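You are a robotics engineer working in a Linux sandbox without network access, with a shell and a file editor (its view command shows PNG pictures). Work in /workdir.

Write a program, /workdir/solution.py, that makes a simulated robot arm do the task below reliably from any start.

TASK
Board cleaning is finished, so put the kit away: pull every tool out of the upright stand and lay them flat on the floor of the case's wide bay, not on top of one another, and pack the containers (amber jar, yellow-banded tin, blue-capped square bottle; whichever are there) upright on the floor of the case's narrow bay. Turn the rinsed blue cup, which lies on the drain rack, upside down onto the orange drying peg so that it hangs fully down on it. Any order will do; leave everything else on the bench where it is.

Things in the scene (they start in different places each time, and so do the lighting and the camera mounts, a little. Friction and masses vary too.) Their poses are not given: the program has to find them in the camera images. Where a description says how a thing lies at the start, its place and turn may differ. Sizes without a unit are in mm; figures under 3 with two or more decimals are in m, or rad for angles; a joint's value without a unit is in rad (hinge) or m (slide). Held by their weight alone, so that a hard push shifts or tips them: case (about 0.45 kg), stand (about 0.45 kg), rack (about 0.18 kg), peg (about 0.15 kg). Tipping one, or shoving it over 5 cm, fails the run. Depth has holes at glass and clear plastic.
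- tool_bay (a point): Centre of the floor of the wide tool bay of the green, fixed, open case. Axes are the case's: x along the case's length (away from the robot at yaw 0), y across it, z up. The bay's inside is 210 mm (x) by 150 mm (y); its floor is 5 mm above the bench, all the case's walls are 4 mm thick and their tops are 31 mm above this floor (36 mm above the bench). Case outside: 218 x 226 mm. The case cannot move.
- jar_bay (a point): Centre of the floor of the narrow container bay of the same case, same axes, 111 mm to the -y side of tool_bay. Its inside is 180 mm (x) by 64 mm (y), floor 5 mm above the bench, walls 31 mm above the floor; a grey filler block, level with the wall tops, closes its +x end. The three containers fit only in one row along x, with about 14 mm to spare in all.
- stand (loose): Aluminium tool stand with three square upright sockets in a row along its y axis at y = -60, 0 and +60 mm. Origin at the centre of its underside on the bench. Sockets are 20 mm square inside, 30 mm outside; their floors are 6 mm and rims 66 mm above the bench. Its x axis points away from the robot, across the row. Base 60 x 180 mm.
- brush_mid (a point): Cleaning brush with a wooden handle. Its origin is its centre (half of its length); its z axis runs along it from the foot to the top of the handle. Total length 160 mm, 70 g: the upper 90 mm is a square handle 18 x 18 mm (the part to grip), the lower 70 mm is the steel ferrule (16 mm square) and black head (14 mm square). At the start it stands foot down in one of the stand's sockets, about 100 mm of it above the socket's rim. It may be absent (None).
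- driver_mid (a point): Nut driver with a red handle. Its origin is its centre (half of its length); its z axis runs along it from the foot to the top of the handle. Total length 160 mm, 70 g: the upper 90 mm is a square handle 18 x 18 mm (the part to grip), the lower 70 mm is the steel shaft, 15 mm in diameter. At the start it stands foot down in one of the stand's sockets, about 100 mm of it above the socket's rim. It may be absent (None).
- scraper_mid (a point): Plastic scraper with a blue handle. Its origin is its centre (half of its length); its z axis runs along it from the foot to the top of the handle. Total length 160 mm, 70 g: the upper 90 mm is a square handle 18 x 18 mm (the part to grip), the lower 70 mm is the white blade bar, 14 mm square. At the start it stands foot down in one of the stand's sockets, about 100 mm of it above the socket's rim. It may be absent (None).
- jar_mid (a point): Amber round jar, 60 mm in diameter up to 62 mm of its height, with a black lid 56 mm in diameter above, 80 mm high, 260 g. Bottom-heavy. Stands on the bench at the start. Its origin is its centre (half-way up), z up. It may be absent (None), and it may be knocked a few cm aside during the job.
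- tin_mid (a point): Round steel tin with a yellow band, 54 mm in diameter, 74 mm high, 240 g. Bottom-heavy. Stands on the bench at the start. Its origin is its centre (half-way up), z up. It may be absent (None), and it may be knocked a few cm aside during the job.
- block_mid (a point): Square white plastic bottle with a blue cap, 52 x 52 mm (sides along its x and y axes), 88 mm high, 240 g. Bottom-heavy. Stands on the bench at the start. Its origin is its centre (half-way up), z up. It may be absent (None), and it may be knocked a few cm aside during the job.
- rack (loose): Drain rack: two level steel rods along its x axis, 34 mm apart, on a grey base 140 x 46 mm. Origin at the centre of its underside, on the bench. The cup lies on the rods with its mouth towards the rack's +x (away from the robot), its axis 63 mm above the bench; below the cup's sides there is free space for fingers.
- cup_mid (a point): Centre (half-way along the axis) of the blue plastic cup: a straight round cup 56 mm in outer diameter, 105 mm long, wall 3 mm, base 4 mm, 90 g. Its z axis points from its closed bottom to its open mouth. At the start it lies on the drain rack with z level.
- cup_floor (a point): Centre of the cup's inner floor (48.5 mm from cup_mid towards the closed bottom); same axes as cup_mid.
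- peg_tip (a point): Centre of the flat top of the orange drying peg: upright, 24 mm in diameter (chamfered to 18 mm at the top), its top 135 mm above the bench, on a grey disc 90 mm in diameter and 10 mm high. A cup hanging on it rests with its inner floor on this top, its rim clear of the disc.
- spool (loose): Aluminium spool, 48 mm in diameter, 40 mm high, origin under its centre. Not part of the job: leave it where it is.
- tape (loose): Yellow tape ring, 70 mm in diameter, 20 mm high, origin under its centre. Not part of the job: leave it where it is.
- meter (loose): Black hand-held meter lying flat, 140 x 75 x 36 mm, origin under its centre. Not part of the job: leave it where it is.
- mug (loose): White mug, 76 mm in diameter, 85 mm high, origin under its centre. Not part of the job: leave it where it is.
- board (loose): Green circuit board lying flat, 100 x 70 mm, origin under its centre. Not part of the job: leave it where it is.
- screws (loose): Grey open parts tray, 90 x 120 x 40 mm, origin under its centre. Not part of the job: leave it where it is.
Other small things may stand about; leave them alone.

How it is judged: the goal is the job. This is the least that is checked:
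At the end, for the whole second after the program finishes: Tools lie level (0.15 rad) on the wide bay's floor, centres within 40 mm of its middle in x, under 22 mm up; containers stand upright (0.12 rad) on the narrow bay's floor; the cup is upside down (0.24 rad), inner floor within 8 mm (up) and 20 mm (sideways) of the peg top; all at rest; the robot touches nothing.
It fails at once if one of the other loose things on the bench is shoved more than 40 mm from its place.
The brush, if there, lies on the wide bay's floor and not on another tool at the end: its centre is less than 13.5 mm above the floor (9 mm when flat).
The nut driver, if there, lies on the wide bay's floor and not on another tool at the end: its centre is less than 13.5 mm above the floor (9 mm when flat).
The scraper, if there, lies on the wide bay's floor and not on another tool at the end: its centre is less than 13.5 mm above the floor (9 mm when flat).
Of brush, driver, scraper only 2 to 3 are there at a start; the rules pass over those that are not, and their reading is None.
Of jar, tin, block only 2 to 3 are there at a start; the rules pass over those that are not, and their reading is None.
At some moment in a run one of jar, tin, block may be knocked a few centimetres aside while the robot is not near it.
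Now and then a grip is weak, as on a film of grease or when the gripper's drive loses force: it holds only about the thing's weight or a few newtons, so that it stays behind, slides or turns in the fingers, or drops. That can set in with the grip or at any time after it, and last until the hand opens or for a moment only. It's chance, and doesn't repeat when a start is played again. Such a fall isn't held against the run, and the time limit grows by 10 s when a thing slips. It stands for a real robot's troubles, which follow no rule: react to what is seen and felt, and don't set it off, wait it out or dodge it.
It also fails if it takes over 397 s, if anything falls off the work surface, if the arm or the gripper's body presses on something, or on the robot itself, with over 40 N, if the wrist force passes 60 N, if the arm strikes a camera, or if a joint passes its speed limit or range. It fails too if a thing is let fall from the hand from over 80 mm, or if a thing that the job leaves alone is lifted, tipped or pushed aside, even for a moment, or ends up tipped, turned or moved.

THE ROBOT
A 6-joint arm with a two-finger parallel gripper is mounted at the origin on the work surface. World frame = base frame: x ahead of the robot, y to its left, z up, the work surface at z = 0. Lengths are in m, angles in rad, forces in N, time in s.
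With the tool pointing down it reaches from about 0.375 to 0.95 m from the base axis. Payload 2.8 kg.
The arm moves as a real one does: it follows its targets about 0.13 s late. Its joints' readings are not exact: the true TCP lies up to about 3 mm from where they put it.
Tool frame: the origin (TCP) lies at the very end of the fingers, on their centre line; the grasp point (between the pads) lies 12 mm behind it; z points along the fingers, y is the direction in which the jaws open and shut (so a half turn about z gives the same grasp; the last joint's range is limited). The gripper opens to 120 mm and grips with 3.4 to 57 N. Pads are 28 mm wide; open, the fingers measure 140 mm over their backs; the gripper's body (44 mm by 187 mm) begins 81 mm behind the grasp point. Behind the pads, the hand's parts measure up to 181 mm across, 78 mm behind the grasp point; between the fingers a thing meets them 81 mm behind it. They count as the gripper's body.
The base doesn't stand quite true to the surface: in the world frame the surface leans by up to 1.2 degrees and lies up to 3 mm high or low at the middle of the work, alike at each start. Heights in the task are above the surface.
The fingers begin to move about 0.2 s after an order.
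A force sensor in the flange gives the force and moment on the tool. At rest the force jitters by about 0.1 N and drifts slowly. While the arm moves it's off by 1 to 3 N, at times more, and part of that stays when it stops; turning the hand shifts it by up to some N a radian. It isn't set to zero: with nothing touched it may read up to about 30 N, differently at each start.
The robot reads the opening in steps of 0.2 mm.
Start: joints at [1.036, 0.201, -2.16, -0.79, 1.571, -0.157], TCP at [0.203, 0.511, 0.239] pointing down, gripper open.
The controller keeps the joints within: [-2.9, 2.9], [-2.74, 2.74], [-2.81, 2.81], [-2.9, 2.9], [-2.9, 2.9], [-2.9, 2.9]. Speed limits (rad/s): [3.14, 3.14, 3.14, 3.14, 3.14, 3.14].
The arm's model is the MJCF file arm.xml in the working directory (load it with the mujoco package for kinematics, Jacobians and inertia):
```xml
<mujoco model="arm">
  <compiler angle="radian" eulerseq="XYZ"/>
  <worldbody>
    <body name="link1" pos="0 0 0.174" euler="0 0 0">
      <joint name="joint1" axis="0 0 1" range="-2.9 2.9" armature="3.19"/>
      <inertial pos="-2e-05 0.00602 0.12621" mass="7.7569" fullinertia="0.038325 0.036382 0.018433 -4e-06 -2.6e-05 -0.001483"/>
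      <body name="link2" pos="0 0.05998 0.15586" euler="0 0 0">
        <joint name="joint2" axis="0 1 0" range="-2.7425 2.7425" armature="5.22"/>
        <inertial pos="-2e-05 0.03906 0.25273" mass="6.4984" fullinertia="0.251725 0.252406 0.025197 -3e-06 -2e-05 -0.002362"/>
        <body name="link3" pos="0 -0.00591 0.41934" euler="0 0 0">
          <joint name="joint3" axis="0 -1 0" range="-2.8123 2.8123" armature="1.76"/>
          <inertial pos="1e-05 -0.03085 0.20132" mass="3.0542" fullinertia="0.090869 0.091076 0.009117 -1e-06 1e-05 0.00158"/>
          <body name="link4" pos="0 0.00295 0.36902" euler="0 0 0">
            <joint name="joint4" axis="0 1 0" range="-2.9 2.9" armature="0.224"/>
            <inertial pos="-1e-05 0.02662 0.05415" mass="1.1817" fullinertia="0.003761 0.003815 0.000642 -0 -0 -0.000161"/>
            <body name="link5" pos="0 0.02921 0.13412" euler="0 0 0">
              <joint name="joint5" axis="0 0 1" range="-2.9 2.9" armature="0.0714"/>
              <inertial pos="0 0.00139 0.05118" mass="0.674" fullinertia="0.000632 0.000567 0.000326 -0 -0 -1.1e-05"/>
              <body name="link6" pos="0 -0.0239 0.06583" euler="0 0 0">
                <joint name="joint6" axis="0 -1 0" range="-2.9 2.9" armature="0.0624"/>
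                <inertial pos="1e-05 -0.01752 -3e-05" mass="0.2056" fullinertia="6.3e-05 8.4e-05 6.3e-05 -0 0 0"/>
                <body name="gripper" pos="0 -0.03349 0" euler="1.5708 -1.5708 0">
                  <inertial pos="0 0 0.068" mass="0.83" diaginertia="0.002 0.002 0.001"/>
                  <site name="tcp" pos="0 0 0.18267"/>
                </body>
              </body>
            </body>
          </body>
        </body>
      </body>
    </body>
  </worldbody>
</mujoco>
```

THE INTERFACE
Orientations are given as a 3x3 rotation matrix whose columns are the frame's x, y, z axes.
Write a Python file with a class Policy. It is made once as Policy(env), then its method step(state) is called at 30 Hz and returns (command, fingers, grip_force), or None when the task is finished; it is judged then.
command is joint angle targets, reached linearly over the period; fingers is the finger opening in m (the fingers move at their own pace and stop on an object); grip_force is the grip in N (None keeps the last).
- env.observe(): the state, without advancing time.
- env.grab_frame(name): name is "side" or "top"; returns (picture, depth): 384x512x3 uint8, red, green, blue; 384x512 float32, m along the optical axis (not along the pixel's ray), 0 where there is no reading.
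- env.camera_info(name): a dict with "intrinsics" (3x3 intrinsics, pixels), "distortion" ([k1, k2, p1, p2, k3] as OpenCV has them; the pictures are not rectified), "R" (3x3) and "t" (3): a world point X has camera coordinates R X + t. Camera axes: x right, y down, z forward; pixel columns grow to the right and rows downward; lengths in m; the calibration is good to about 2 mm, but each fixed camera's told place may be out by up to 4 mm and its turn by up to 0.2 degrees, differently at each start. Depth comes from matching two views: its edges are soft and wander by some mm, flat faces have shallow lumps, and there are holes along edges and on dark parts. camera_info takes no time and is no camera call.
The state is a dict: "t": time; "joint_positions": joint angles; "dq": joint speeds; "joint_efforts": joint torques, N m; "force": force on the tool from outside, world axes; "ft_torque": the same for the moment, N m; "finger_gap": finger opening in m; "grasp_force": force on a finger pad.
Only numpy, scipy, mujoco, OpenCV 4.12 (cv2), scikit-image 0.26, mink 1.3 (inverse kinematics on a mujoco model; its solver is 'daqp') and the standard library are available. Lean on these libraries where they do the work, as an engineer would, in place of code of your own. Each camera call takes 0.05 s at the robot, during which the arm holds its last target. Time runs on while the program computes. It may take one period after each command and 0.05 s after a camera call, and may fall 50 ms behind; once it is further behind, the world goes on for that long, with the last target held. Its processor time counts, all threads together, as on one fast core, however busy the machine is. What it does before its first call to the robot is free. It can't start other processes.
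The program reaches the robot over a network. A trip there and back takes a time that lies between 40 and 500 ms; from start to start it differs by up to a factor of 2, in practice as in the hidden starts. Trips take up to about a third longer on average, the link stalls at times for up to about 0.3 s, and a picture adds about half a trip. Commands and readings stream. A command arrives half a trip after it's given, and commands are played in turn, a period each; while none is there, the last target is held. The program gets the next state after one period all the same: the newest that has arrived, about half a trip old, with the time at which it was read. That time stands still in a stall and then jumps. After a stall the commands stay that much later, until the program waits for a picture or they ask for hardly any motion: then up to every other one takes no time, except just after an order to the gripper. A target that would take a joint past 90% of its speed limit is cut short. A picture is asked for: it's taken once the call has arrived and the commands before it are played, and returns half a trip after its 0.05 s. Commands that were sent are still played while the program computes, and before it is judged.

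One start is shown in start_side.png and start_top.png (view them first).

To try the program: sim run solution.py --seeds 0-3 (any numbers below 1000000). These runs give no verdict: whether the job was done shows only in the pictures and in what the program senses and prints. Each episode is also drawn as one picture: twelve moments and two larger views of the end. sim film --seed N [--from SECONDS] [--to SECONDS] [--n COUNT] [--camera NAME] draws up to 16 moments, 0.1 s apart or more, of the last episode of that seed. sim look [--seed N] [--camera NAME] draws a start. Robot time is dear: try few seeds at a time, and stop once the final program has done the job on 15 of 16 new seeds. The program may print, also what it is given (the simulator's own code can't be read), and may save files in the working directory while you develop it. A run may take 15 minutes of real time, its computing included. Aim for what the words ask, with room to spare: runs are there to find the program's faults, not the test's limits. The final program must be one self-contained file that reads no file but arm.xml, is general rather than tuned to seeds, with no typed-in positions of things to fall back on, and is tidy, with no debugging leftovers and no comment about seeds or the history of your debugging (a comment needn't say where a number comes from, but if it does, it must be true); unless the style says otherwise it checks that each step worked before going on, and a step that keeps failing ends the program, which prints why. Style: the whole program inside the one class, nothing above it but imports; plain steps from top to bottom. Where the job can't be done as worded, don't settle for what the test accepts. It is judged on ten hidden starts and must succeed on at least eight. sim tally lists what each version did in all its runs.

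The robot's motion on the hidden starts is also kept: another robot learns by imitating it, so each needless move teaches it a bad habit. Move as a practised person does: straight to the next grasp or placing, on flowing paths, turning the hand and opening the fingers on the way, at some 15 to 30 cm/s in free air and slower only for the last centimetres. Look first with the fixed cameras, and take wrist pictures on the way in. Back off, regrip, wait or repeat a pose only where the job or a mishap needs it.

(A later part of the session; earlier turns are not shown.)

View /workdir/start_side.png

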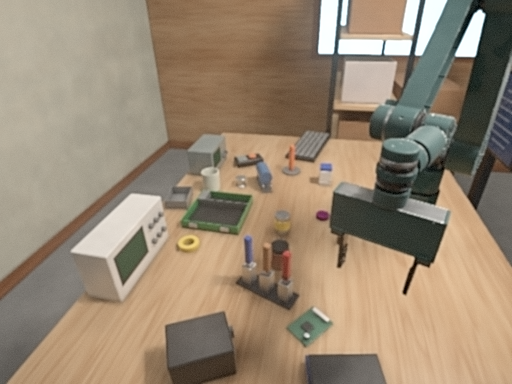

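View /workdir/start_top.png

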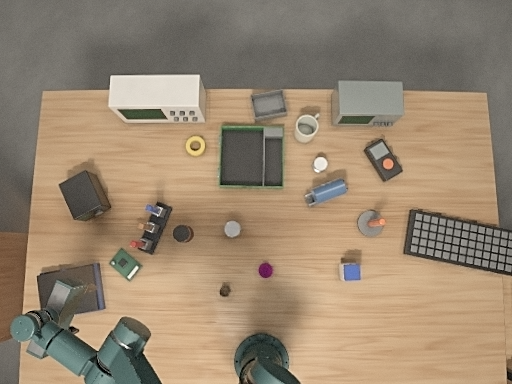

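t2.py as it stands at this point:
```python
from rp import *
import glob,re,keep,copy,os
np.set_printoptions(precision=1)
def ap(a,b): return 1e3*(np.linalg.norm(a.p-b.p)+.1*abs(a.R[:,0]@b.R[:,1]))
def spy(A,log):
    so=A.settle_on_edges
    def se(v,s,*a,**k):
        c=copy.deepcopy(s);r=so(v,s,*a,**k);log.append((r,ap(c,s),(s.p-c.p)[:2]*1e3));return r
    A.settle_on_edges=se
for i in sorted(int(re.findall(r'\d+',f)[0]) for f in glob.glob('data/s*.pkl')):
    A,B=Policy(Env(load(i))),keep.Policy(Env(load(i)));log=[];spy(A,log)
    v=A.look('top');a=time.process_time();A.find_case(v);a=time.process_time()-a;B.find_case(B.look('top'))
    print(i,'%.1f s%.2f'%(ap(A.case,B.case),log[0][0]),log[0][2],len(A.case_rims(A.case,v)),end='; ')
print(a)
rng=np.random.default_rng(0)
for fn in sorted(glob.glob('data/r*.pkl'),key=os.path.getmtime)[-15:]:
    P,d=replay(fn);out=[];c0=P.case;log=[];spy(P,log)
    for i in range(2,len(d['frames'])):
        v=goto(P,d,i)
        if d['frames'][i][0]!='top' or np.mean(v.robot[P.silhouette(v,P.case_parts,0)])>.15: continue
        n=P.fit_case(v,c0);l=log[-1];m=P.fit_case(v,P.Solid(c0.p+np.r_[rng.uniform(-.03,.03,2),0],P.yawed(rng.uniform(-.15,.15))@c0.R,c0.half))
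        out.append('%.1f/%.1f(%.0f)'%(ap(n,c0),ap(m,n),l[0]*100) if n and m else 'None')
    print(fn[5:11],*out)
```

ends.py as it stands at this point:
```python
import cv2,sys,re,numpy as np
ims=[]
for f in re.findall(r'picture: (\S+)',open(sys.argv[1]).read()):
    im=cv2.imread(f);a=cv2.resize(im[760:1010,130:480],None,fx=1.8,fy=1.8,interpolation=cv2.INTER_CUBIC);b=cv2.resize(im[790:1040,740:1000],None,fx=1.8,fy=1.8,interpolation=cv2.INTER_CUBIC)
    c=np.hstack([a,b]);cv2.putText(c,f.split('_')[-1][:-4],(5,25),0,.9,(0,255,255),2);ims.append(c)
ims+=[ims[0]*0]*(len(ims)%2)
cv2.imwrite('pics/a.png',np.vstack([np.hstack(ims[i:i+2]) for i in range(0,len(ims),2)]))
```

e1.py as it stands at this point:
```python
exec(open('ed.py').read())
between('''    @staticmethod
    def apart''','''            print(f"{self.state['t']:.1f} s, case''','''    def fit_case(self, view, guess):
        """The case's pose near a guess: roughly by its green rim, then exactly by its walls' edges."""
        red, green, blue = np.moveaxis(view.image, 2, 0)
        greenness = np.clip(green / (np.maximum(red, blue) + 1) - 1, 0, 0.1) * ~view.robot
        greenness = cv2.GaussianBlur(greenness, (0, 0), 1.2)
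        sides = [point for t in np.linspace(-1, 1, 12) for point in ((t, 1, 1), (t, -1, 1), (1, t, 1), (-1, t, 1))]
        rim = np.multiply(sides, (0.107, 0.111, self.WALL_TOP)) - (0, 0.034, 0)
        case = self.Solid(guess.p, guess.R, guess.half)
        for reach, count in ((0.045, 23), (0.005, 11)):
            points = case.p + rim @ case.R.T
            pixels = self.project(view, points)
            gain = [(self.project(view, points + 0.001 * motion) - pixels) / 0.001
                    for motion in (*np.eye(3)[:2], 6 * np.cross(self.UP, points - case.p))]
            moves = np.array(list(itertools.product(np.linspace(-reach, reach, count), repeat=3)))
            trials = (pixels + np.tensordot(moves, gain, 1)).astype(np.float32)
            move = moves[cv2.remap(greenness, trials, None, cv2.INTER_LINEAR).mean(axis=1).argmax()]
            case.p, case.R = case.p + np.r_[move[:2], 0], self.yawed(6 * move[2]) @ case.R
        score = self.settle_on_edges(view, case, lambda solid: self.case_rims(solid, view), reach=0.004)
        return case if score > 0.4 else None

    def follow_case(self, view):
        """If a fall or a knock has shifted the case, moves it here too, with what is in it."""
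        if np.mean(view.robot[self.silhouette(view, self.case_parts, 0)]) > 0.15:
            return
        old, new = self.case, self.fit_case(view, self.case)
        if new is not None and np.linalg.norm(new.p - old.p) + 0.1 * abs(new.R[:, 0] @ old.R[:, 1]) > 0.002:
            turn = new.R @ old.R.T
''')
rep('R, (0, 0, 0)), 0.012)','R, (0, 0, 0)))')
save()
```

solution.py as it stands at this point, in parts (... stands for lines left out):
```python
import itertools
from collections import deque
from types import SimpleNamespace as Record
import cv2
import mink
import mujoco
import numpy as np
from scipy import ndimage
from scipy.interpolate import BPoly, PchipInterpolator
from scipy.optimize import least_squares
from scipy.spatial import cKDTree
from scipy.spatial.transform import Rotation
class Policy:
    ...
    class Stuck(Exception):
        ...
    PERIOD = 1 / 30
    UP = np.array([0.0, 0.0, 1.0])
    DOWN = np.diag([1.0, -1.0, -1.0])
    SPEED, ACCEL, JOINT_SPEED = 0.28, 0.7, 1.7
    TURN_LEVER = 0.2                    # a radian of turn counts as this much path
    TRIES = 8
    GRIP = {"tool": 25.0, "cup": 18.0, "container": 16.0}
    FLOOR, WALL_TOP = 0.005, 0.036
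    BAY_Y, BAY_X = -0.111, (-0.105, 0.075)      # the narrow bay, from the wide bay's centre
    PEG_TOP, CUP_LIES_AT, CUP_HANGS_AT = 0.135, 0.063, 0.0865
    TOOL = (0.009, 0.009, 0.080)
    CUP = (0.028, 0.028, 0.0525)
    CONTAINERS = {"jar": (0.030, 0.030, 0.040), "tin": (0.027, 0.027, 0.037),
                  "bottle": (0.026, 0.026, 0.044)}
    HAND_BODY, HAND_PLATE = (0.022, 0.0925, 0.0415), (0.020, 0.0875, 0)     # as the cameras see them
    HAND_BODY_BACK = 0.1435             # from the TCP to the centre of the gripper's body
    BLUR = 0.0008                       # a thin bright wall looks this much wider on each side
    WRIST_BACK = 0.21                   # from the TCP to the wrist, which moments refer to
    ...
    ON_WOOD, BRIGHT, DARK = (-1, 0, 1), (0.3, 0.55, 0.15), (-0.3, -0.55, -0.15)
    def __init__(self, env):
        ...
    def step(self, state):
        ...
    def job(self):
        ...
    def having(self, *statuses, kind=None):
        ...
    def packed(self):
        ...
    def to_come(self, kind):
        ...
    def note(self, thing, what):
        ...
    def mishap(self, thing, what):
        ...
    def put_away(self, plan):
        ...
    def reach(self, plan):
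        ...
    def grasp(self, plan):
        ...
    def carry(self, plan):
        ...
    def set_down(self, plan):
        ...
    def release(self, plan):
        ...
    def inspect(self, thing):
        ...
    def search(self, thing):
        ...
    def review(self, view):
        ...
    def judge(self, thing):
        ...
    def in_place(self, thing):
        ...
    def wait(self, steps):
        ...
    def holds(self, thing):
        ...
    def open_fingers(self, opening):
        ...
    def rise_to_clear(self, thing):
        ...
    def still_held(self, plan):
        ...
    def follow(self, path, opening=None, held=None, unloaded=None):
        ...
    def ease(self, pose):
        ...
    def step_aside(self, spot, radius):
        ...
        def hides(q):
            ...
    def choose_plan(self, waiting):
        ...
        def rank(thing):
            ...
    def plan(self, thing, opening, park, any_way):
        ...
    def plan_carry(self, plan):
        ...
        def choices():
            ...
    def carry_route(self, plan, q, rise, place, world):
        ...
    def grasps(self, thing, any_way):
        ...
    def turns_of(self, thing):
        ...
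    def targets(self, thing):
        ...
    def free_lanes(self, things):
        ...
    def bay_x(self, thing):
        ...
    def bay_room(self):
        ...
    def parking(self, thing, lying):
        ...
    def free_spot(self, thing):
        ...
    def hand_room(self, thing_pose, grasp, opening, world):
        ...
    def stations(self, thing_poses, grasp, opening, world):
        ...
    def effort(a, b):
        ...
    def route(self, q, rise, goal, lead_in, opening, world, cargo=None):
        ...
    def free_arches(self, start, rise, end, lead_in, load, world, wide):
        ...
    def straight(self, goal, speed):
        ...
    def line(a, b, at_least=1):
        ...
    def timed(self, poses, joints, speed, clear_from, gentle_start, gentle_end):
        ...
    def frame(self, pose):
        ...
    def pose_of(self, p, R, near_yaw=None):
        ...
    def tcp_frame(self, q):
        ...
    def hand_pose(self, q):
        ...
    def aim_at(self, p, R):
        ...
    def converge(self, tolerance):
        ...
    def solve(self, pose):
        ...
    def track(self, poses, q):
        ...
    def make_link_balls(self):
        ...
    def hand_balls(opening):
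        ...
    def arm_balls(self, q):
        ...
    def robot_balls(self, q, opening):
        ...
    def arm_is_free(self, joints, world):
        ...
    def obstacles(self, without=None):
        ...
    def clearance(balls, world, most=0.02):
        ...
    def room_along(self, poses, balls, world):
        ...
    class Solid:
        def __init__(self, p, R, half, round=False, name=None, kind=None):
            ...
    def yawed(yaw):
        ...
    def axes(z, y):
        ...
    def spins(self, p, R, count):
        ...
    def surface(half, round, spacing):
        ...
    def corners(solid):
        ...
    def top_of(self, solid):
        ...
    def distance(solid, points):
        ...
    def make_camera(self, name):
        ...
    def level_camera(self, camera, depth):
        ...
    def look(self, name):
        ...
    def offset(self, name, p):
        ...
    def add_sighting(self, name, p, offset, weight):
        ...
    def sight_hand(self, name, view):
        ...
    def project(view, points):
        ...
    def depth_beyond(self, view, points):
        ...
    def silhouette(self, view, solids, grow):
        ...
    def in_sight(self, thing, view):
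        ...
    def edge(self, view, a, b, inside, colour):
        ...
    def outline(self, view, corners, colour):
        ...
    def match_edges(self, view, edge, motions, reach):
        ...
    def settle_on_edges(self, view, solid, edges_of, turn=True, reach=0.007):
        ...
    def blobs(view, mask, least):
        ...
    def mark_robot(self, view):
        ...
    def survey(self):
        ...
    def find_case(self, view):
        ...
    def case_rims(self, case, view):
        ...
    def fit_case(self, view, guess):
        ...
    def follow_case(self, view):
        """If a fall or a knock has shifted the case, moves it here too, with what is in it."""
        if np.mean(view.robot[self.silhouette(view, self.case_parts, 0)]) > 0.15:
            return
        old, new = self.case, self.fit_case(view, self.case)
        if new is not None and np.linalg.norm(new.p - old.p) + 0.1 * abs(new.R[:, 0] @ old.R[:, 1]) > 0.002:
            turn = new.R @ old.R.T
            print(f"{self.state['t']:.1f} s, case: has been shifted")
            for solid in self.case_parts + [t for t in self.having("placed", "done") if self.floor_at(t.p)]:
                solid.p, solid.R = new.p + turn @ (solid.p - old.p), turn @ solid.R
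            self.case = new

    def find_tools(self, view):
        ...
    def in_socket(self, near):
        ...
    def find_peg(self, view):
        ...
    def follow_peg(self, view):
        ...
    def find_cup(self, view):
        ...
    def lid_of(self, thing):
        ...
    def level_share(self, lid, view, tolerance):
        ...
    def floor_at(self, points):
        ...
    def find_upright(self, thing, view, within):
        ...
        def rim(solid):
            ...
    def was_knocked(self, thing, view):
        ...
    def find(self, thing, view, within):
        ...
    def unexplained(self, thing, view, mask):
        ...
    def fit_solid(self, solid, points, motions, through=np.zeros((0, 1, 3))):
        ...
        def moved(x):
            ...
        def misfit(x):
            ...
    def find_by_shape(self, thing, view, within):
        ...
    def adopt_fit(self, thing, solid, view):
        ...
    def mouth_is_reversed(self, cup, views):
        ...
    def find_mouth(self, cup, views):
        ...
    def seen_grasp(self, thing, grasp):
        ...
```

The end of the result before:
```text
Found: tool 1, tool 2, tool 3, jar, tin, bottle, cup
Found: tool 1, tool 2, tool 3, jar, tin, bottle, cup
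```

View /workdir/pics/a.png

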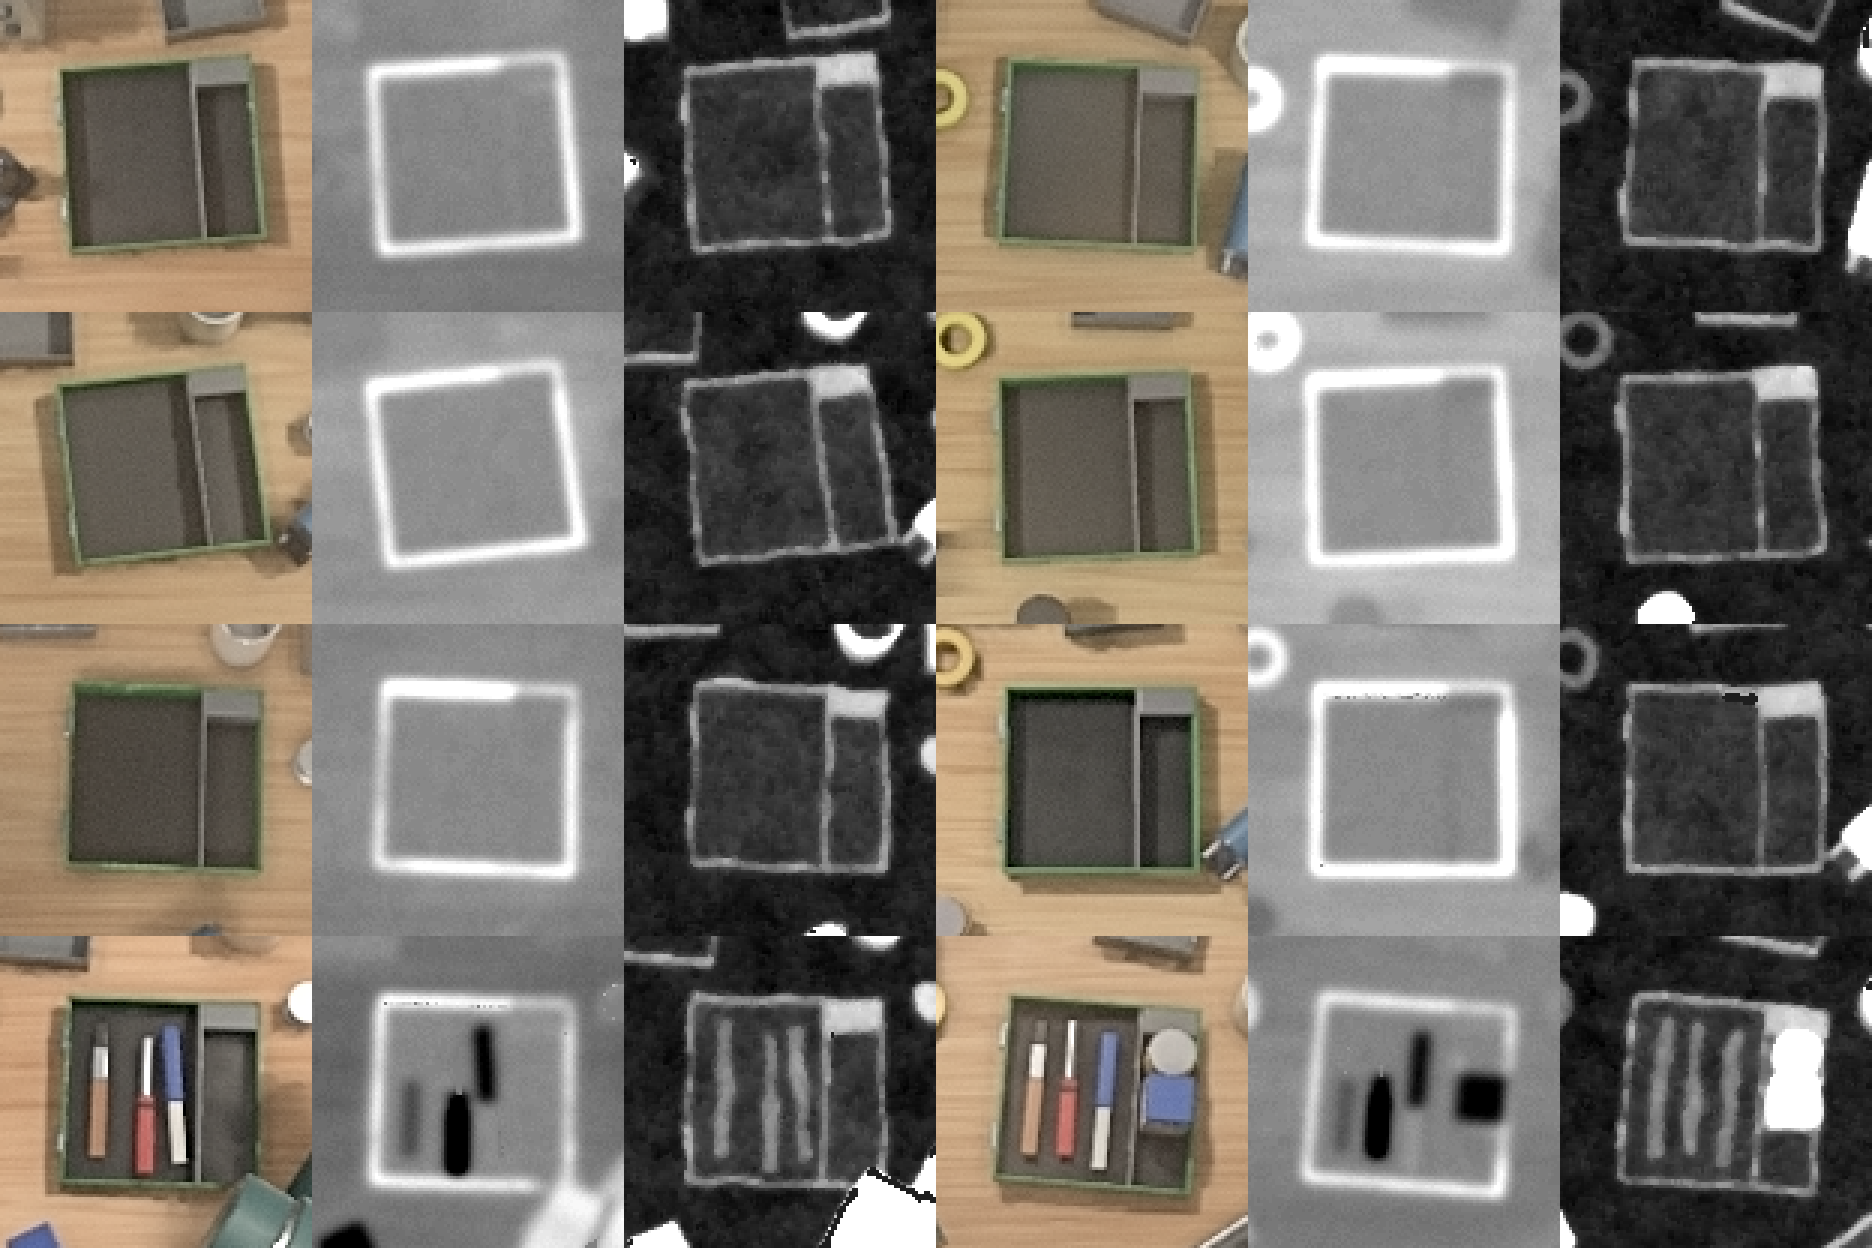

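```bash
cd /workdir && export OMP_NUM_THREADS=1 && cat > e1.py <<'E'
exec(open('ed.py').read())
between('        greenness = np.clip(green / ','        sides = [point','''        greenness = np.clip(green - (red + blue) / 2, 0, 40) * ~view.robot
''')
save()
E
python e1.py; python t2.py
```

```text
0 0.3 s0.84 [0.9 0.7] 143; 1 0.2 s0.82 [1.5 1. ] 144; 2 0.3 s0.82 [ 2.  -1.3] 144; 3 0.2 s0.89 [ 2.  -0.3] 93; 4 0.6 s0.83 [ 1.1 -0.9] 93; 5 0.3 s0.85 [ 1.9 -1.7] 143; 6 0.2 s0.76 [ 2.5 -1.7] 144; 7 0.3 s0.83 [ 2.  -0.3] 143; 8 0.4 s0.81 [ 2.2 -0.7] 143; 9 0.6 s0.86 [ 3.1 -1.3] 144; 10 0.3 s0.71 [0.6 0.3] 93; 11 0.4 s0.85 [ 0.2 -0.6] 93; 102 0.4 s0.78 [0.9 0.4] 187; 200 0.2 s0.79 [0.5 0. ] 186; 201 0.5 s0.79 [ 2.2 -0.5] 142; 202 0.2 s0.82 [1.2 0.3] 144; 203 0.3 s0.84 [0.  0.1] 93; 204 0.3 s0.80 [0.8 0.5] 143; 205 0.6 s0.78 [0.8 0. ] 144; 206 0.3 s0.79 [ 1.3 -0.3] 93; 207 0.3 s0.82 [ 3.  -0.9] 93; 208 0.4 s0.83 [2.5 0.5] 93; 209 0.4 s0.77 [ 1.3 -0.5] 93; 210 0.3 s0.73 [1.5 0.1] 142; 211 0.3 s0.85 [1.8 0.4] 187; 212 0.4 s0.81 [1.5 0.9] 144; 213 1.0 s0.71 [1.  0.5] 142; 214 0.3 s0.76 [ 0.8 -1.3] 144; 215 0.3 s0.84 [ 0.3 -0.8] 143; 216 0.4 s0.86 [ 2.  -0.7] 93; 217 0.4 s0.78 [ 2.7 -0.6] 144; 218 0.3 s0.82 [ 0.2 -1.3] 144; 219 0.3 s0.75 [ 2.3 -0.2] 92; 220 0.2 s0.76 [ 1.1 -1.1] 144; 221 0.2 s0.79 [1.8 0.5] 144; 222 0.2 s0.79 [ 0.  -0.2] 92; 223 0.1 s0.82 [-0.5 -0.6] 93; 224 0.2 s0.79 [ 1.3 -0.9] 144; 225 0.1 s0.76 [ 0.7 -0.5] 186; 226 0.2 s0.81 [1.1 0.9] 143; 227 0.0 s0.76 [ 1.5 -0.5] 143; 228 0.1 s0.82 [1.3 0. ] 144; 229 0.6 s0.82 [ 3.5 -0.7] 142; 230 0.2 s0.80 [0.3 0.2] 92; 0.04348284099999944
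r18073 0.3/0.3(82) 0.3/0.2(83) 1.1/0.6(73) 0.2/0.6(77) 0.1/0.1(80) 0.2/0.1(78) 0.2/0.3(79) 0.9/0.2(70) 0.1/0.2(79) 0.1/0.3(79) 0.1/0.4(78) 1.5/0.2(70) 4.8/0.1(70)
r18078 0.3/0.6(83) 0.3/0.7(82) 0.8/0.8(83) 0.6/0.3(73) 0.6/0.2(78) 0.6/0.3(72) 1.0/0.3(76) 0.2/0.2(80) 0.5/0.5(73) 0.2/0.5(78) 0.3/0.5(74) 0.2/0.3(76) 9.2/0.3(77)
r18290 0.2/0.1(80) 0.2/0.1(80) 0.4/0.2(76) 0.2/0.2(79) 0.4/0.2(80) 0.2/0.2(80) 0.2/0.3(79) 5.3/0.4(80)
r18301 0.3/0.2(78) 0.2/0.2(84) 0.4/0.1(83) 0.6/0.2(84) 0.2/0.4(85) 0.2/0.2(85) 0.2/0.3(85) 0.2/0.1(84) 0.2/0.1(85) 0.8/0.5(79) 1.0/0.3(79) 1.2/0.5(76)
r18312 0.1/0.4(78) 0.2/0.3(77) 0.2/0.4(77) 0.2/0.3(70) 0.1/0.4(69) 0.3/0.4(71) 0.4/0.2(72) 0.2/0.1(72) 0.3/0.3(70) 0.8/0.3(69)
r18314 0.2/0.2(87) 0.2/0.2(86) 0.6/0.3(80) 0.6/0.4(79) 0.4/0.4(78) 0.3/0.4(84) 0.4/0.3(84) 0.6/0.1(81) 0.4/0.1(76)
r18701 0.2/0.3(85) 0.3/0.4(84) 0.2/0.8(85) 0.3/0.1(80) 0.5/0.4(82) 0.3/0.1(82) 0.5/0.3(82) 0.2/0.1(82) 0.7/0.1(76) 0.5/0.2(76) 0.6/0.2(76) 0.7/0.2(75) 0.6/0.3(76) 0.6/0.3(76) 0.6/0.4(77) 2.1/0.1(68) 0.6/0.2(75) 0.5/0.2(76)
r18715 0.6/0.8(81) 0.4/0.5(83) 0.4/0.6(79) 0.6/0.8(80) 0.6/0.3(80) 0.7/0.3(80) 0.9/0.3(77) 0.8/0.3(75) 1.1/0.2(77) 1.0/0.3(82) 1.1/0.1(79) 0.9/0.3(80) 1.0/0.5(74) 1.3/0.5(81) 1.5/0.3(74) 1.2/0.8(73) 1.8/0.4(77) 2.0/0.7(77) 2.1/0.1(77) 2.7/0.3(71)
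r18720 0.7/0.5(77) 0.4/0.1(77) 0.2/0.2(77) 0.2/0.1(77) 0.4/0.2(78) 0.2/0.2(78) 0.5/0.3(77) 0.2/0.4(75) 0.3/0.3(75) 0.4/0.0(75) 0.2/0.2(73) 0.2/0.3(74) 0.2/0.1(74) 0.3/0.3(73) 0.4/0.3(72) 0.4/0.3(70) 3.2/0.2(63)
r19716 0.5/0.5(80) 0.3/0.3(80) 0.4/0.5(78) 0.2/0.1(77) 1.0/0.3(84) 0.3/1.2(76) 0.5/0.3(78) 0.8/0.6(74)
r19721 0.7/0.1(73) 0.6/0.4(76) 1.0/0.7(74) 0.4/0.3(81) 0.3/0.3(81) 0.3/0.2(81) 0.5/0.4(79) 0.3/0.4(74)
r19721 0.4/0.3(79) 0.2/0.4(79) 0.2/0.2(79) 0.4/0.4(79) 0.4/0.3(80) 0.3/0.3(80) 0.4/0.2(78) 0.4/0.4(75) 0.3/0.4(66)
r19726 0.3/0.2(79) 0.0/0.2(79) 2.4/0.4(72) 0.1/0.4(76) 0.2/0.5(78) 0.1/0.4(78) 0.2/0.2(78) 0.4/0.3(69)
r20178 0.1/0.3(83) 0.4/0.2(84) 0.4/0.5(84)
r20203 0.2/0.3(66) 0.2/0.1(67) 0.1/0.3(67) 0.2/0.2(54) 0.2/0.2(56) 0.2/0.1(56) 0.2/0.5(54)
```

```bash
cd /workdir && sed -i 's/self.case_parts, 0)\]) > 0.15:/self.case_parts, 0)]) > 0.1:/' solution.py; awk 'length>120' solution.py; python -m pyflakes solution.py; sim run solution.py --seeds 400-403 | tee val1.txt; python ends.py val1.txt
```

View /workdir/pics/a.png

```text
seed 400: ran (90.15 s, 2.04 s of it while the program computed)
  peaks (forces smoothed over 0.04 s; joint_speed as a share of its limit): {'wrist_N': 10.28, 'joint_speed': 0.54}
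  printed:
    Found: tool 1, tool 2, tool 3, jar, tin, bottle, cup
    71.2 s, tin: is not well placed
    Everything is put away.
seed 401: ran (83.48 s, 1.93 s of it while the program computed)
  peaks (forces smoothed over 0.04 s; joint_speed as a share of its limit): {'wrist_N': 3.29, 'joint_speed': 0.54}
  printed:
    Found: tool 1, tool 2, tool 3, jar, tin, bottle, cup
    49.3 s, tin: has slipped out of the fingers
    Everything is put away.
seed 402: ran (78.06 s, 1.72 s of it while the program computed)
  peaks (forces smoothed over 0.04 s; joint_speed as a share of its limit): {'wrist_N': 6.61, 'joint_speed': 0.53}
  printed:
    Found: tool 1, tool 2, tool 3, jar, tin, bottle, cup
    Everything is put away.
seed 403: ran (70.74 s, 1.9 s of it while the program computed)
  peaks (forces smoothed over 0.04 s; joint_speed as a share of its limit): {'wrist_N': 4.66, 'joint_speed': 0.54}
  printed:
    Found: tool 1, tool 2, jar, tin, bottle, cup
    Everything is put away.
seed 400 drawn, picture: /workdir/pics/film_96_400.png
seed 401 drawn, picture: /workdir/pics/film_96_401.png
seed 402 drawn, picture: /workdir/pics/film_96_402.png
seed 403 drawn, picture: /workdir/pics/film_96_403.png
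4 run
```

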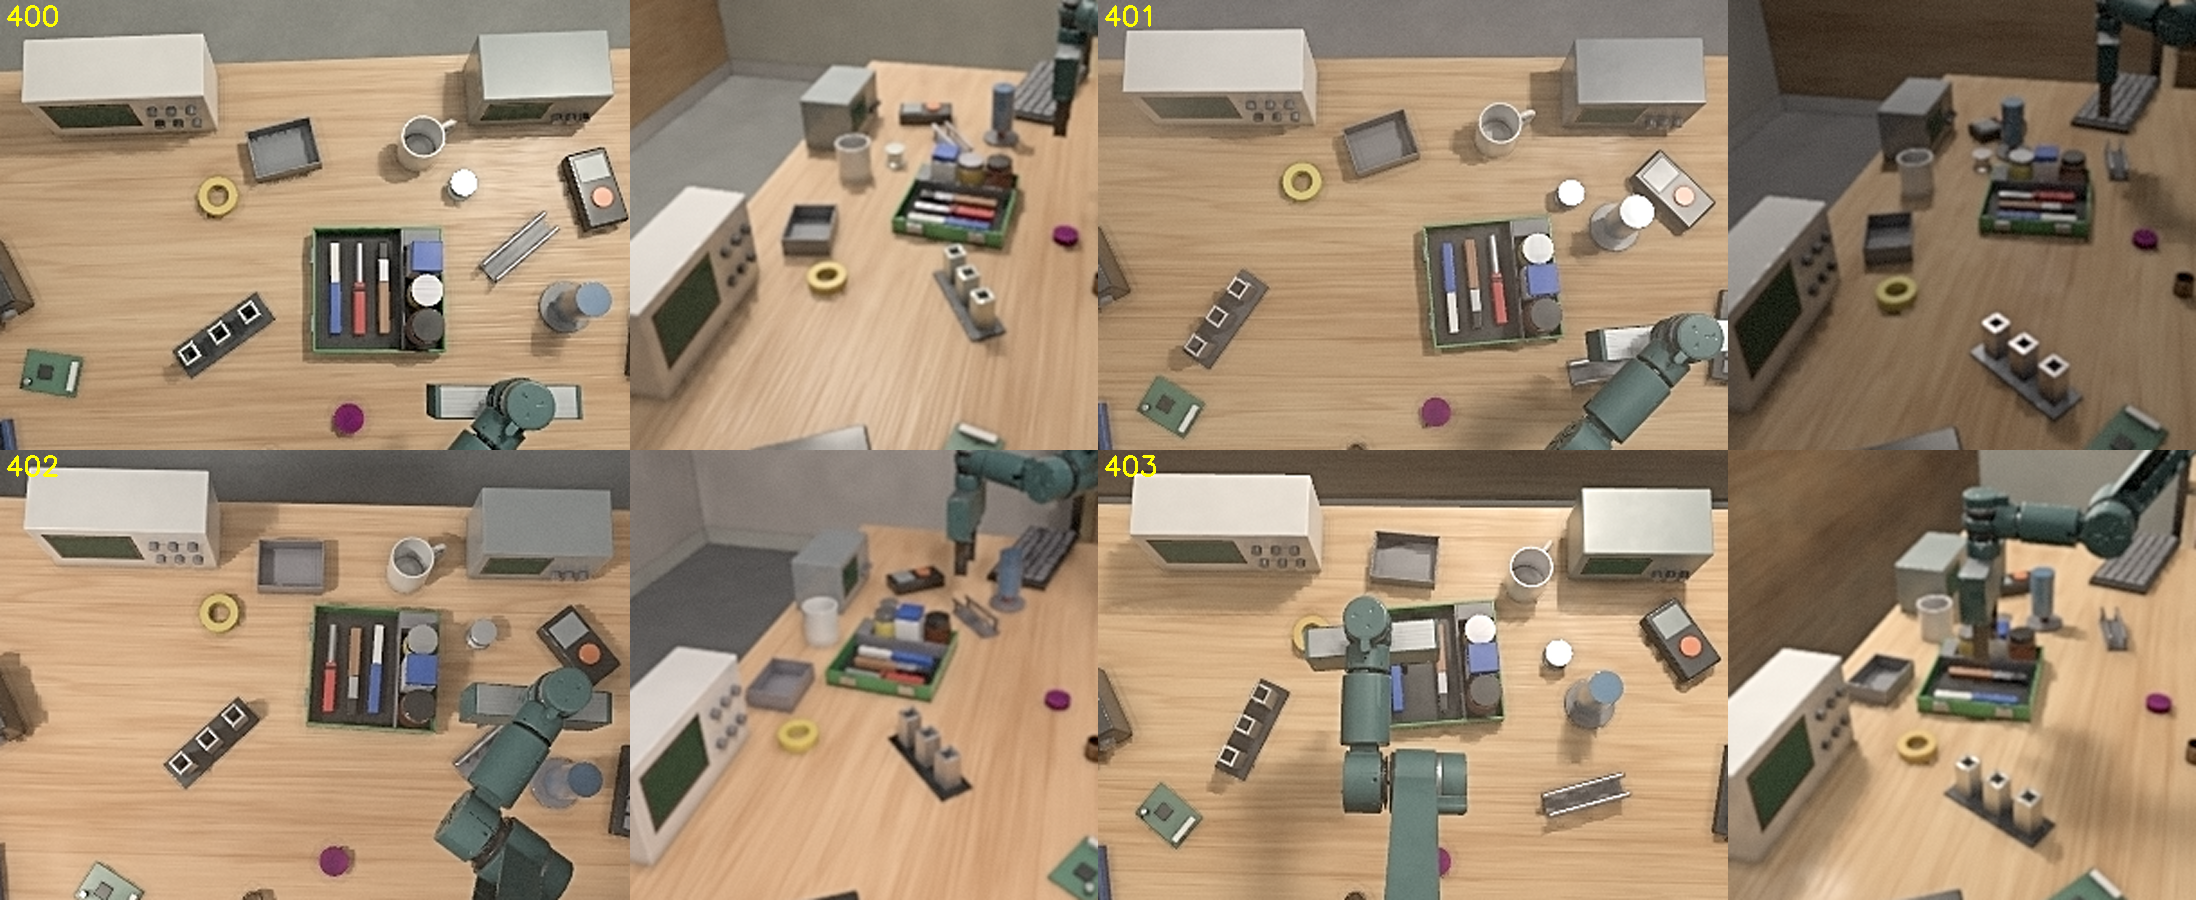

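```bash
cd /workdir && sim film --seed 400 --from 65 --to 72 --n 8 --camera top; sim run solution.py --seeds 404-407 | tee val2.txt; python ends.py val2.txt; ls -t pics | grep part | head -1
```

View /workdir/pics/a.png

```text
picture: /workdir/pics/part_1_400.png
seed 404: ran (61.82 s, 1.45 s of it while the program computed)
  peaks (forces smoothed over 0.04 s; joint_speed as a share of its limit): {'wrist_N': 9.48, 'joint_speed': 0.39}
  printed:
    Found: tool 1, tool 2, jar, bottle, cup
    Everything is put away.
seed 405: ran (80.43 s, 1.78 s of it while the program computed)
  peaks (forces smoothed over 0.04 s; joint_speed as a share of its limit): {'wrist_N': 3.95, 'joint_speed': 0.53}
  printed:
    Found: tool 1, tool 2, tool 3, jar, tin, bottle, cup
    16.2 s, tool 1: weak grip (11 N), gripping again
    31.7 s, tool 2: has shifted in the fingers
    71.5 s, case: has been shifted
    Everything is put away.
seed 406: ran (68.73 s, 1.85 s of it while the program computed)
  peaks (forces smoothed over 0.04 s; joint_speed as a share of its limit): {'wrist_N': 6.47, 'joint_speed': 0.54}
  printed:
    Found: tool 1, tool 2, tool 3, jar, tin, cup
    Everything is put away.
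seed 407: ran (76.68 s, 1.82 s of it while the program computed)
  peaks (forces smoothed over 0.04 s; joint_speed as a share of its limit): {'wrist_N': 3.4, 'joint_speed': 0.55}
  printed:
    Found: tool 1, tool 2, tool 3, jar, tin, bottle, cup
    Everything is put away.
seed 404 drawn, picture: /workdir/pics/film_100_404.png
seed 405 drawn, picture: /workdir/pics/film_100_405.png
seed 406 drawn, picture: /workdir/pics/film_100_406.png
seed 407 drawn, picture: /workdir/pics/film_100_407.png
4 run
part_1_400.png
```

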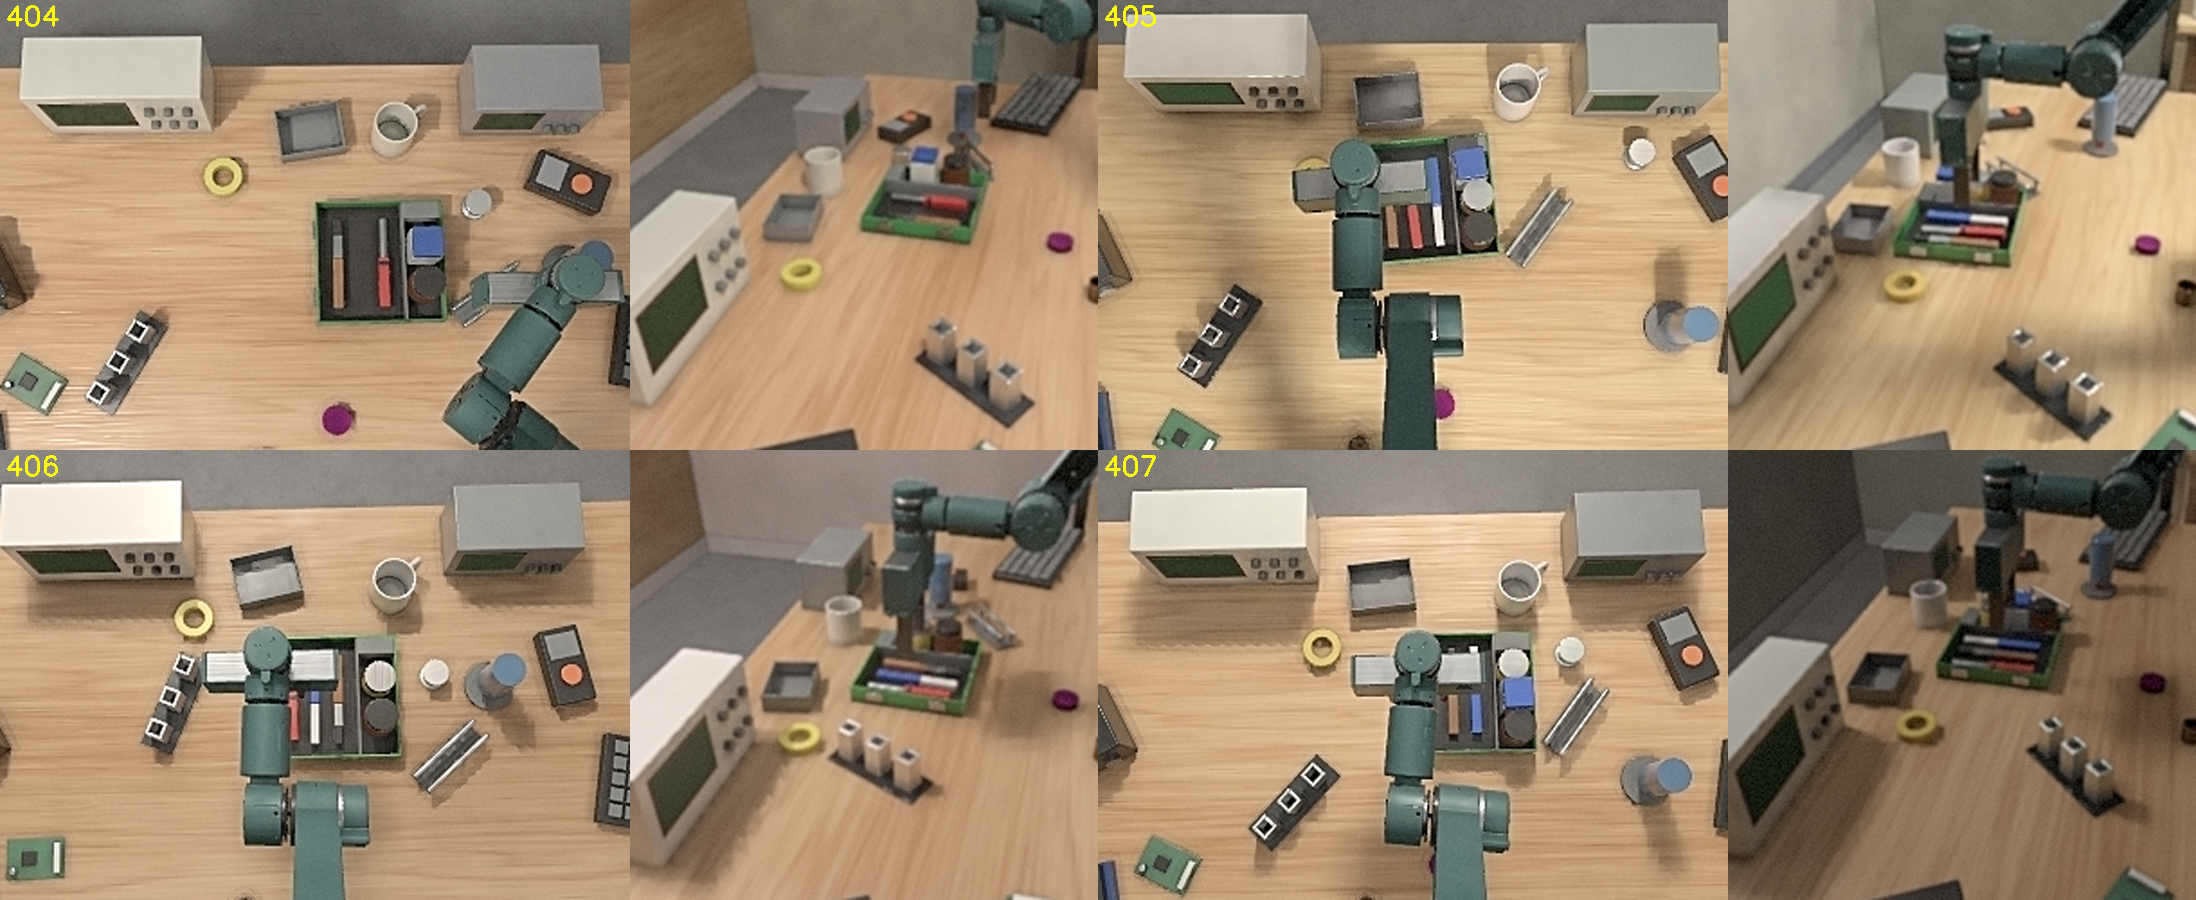

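View /workdir/pics/part_1_400.png

```bash
cd /workdir && sim run solution.py --seeds 408-411 | tee val3.txt; python ends.py val3.txt
```

View /workdir/pics/a.png

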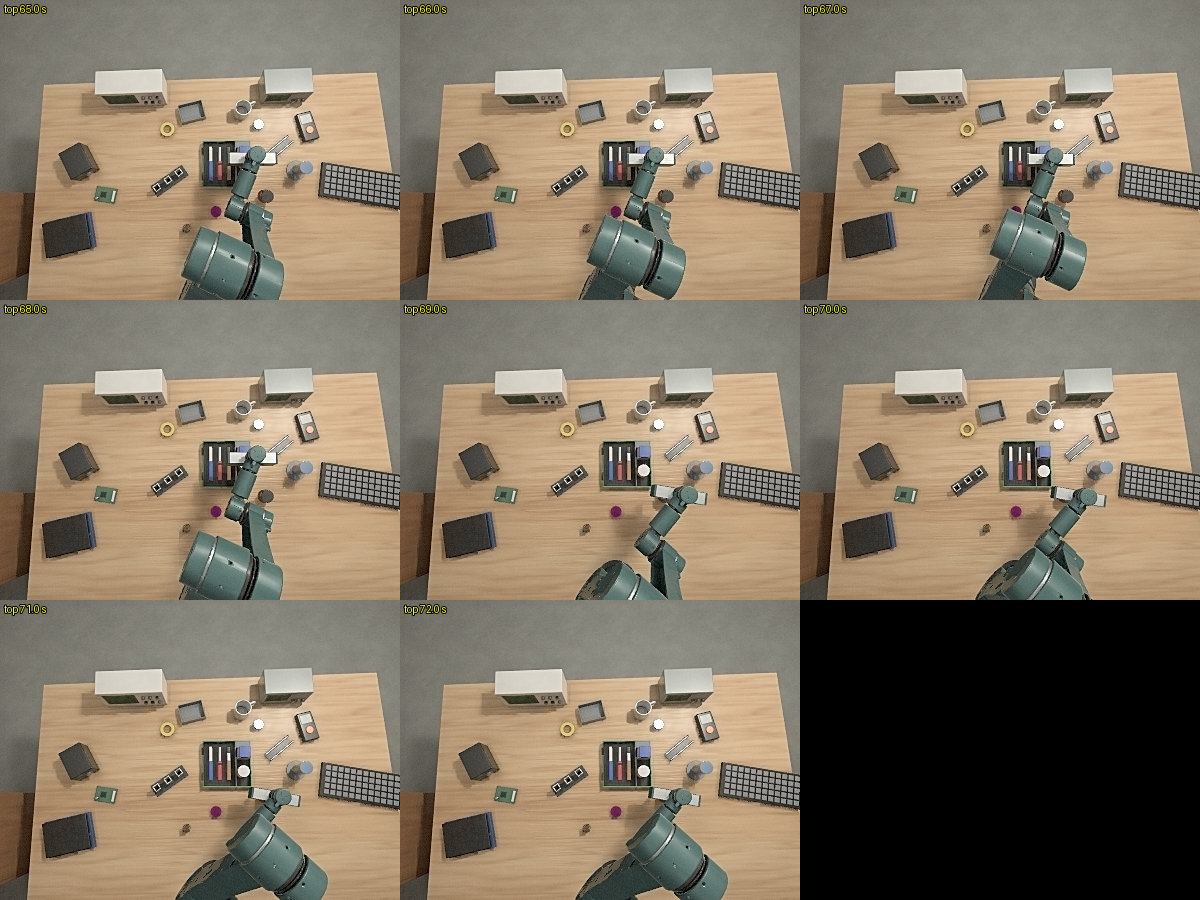

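```text
seed 408: ran (67.78 s, 1.39 s of it while the program computed)
  peaks (forces smoothed over 0.04 s; joint_speed as a share of its limit): {'wrist_N': 4.03, 'joint_speed': 0.54}
  printed:
    Found: tool 1, tool 2, jar, tin, bottle, cup
    Everything is put away.
seed 409: ran (61.01 s, 1.17 s of it while the program computed)
  peaks (forces smoothed over 0.04 s; joint_speed as a share of its limit): {'wrist_N': 6.51, 'joint_speed': 0.54}
  printed:
    Found: tool 1, tool 2, tin, bottle, cup
    Everything is put away.
seed 410: ran (60.93 s, 1.57 s of it while the program computed)
  peaks (forces smoothed over 0.04 s; joint_speed as a share of its limit): {'wrist_N': 13.01, 'joint_speed': 0.54}
  printed:
    Found: tool 1, tool 2, jar, tin, cup
    6.9 s, tool 2: has slipped out of the fingers
    Everything is put away.
seed 411: ran (83.15 s, 2.25 s of it while the program computed)
  peaks (forces smoothed over 0.04 s; joint_speed as a share of its limit): {'wrist_N': 20.71, 'joint_speed': 0.55}
  printed:
    Found: tool 1, tool 2, tool 3, jar, tin, bottle, cup
    57.7 s, bottle: has slipped out of the fingers
    69.1 s, jar: bumped into something on the way to it
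    Everything is put away.
seed 408 drawn, picture: /workdir/pics/film_104_408.png
seed 409 drawn, picture: /workdir/pics/film_104_409.png
seed 410 drawn, picture: /workdir/pics/film_104_410.png
seed 411 drawn, picture: /workdir/pics/film_104_411.png
4 run
```

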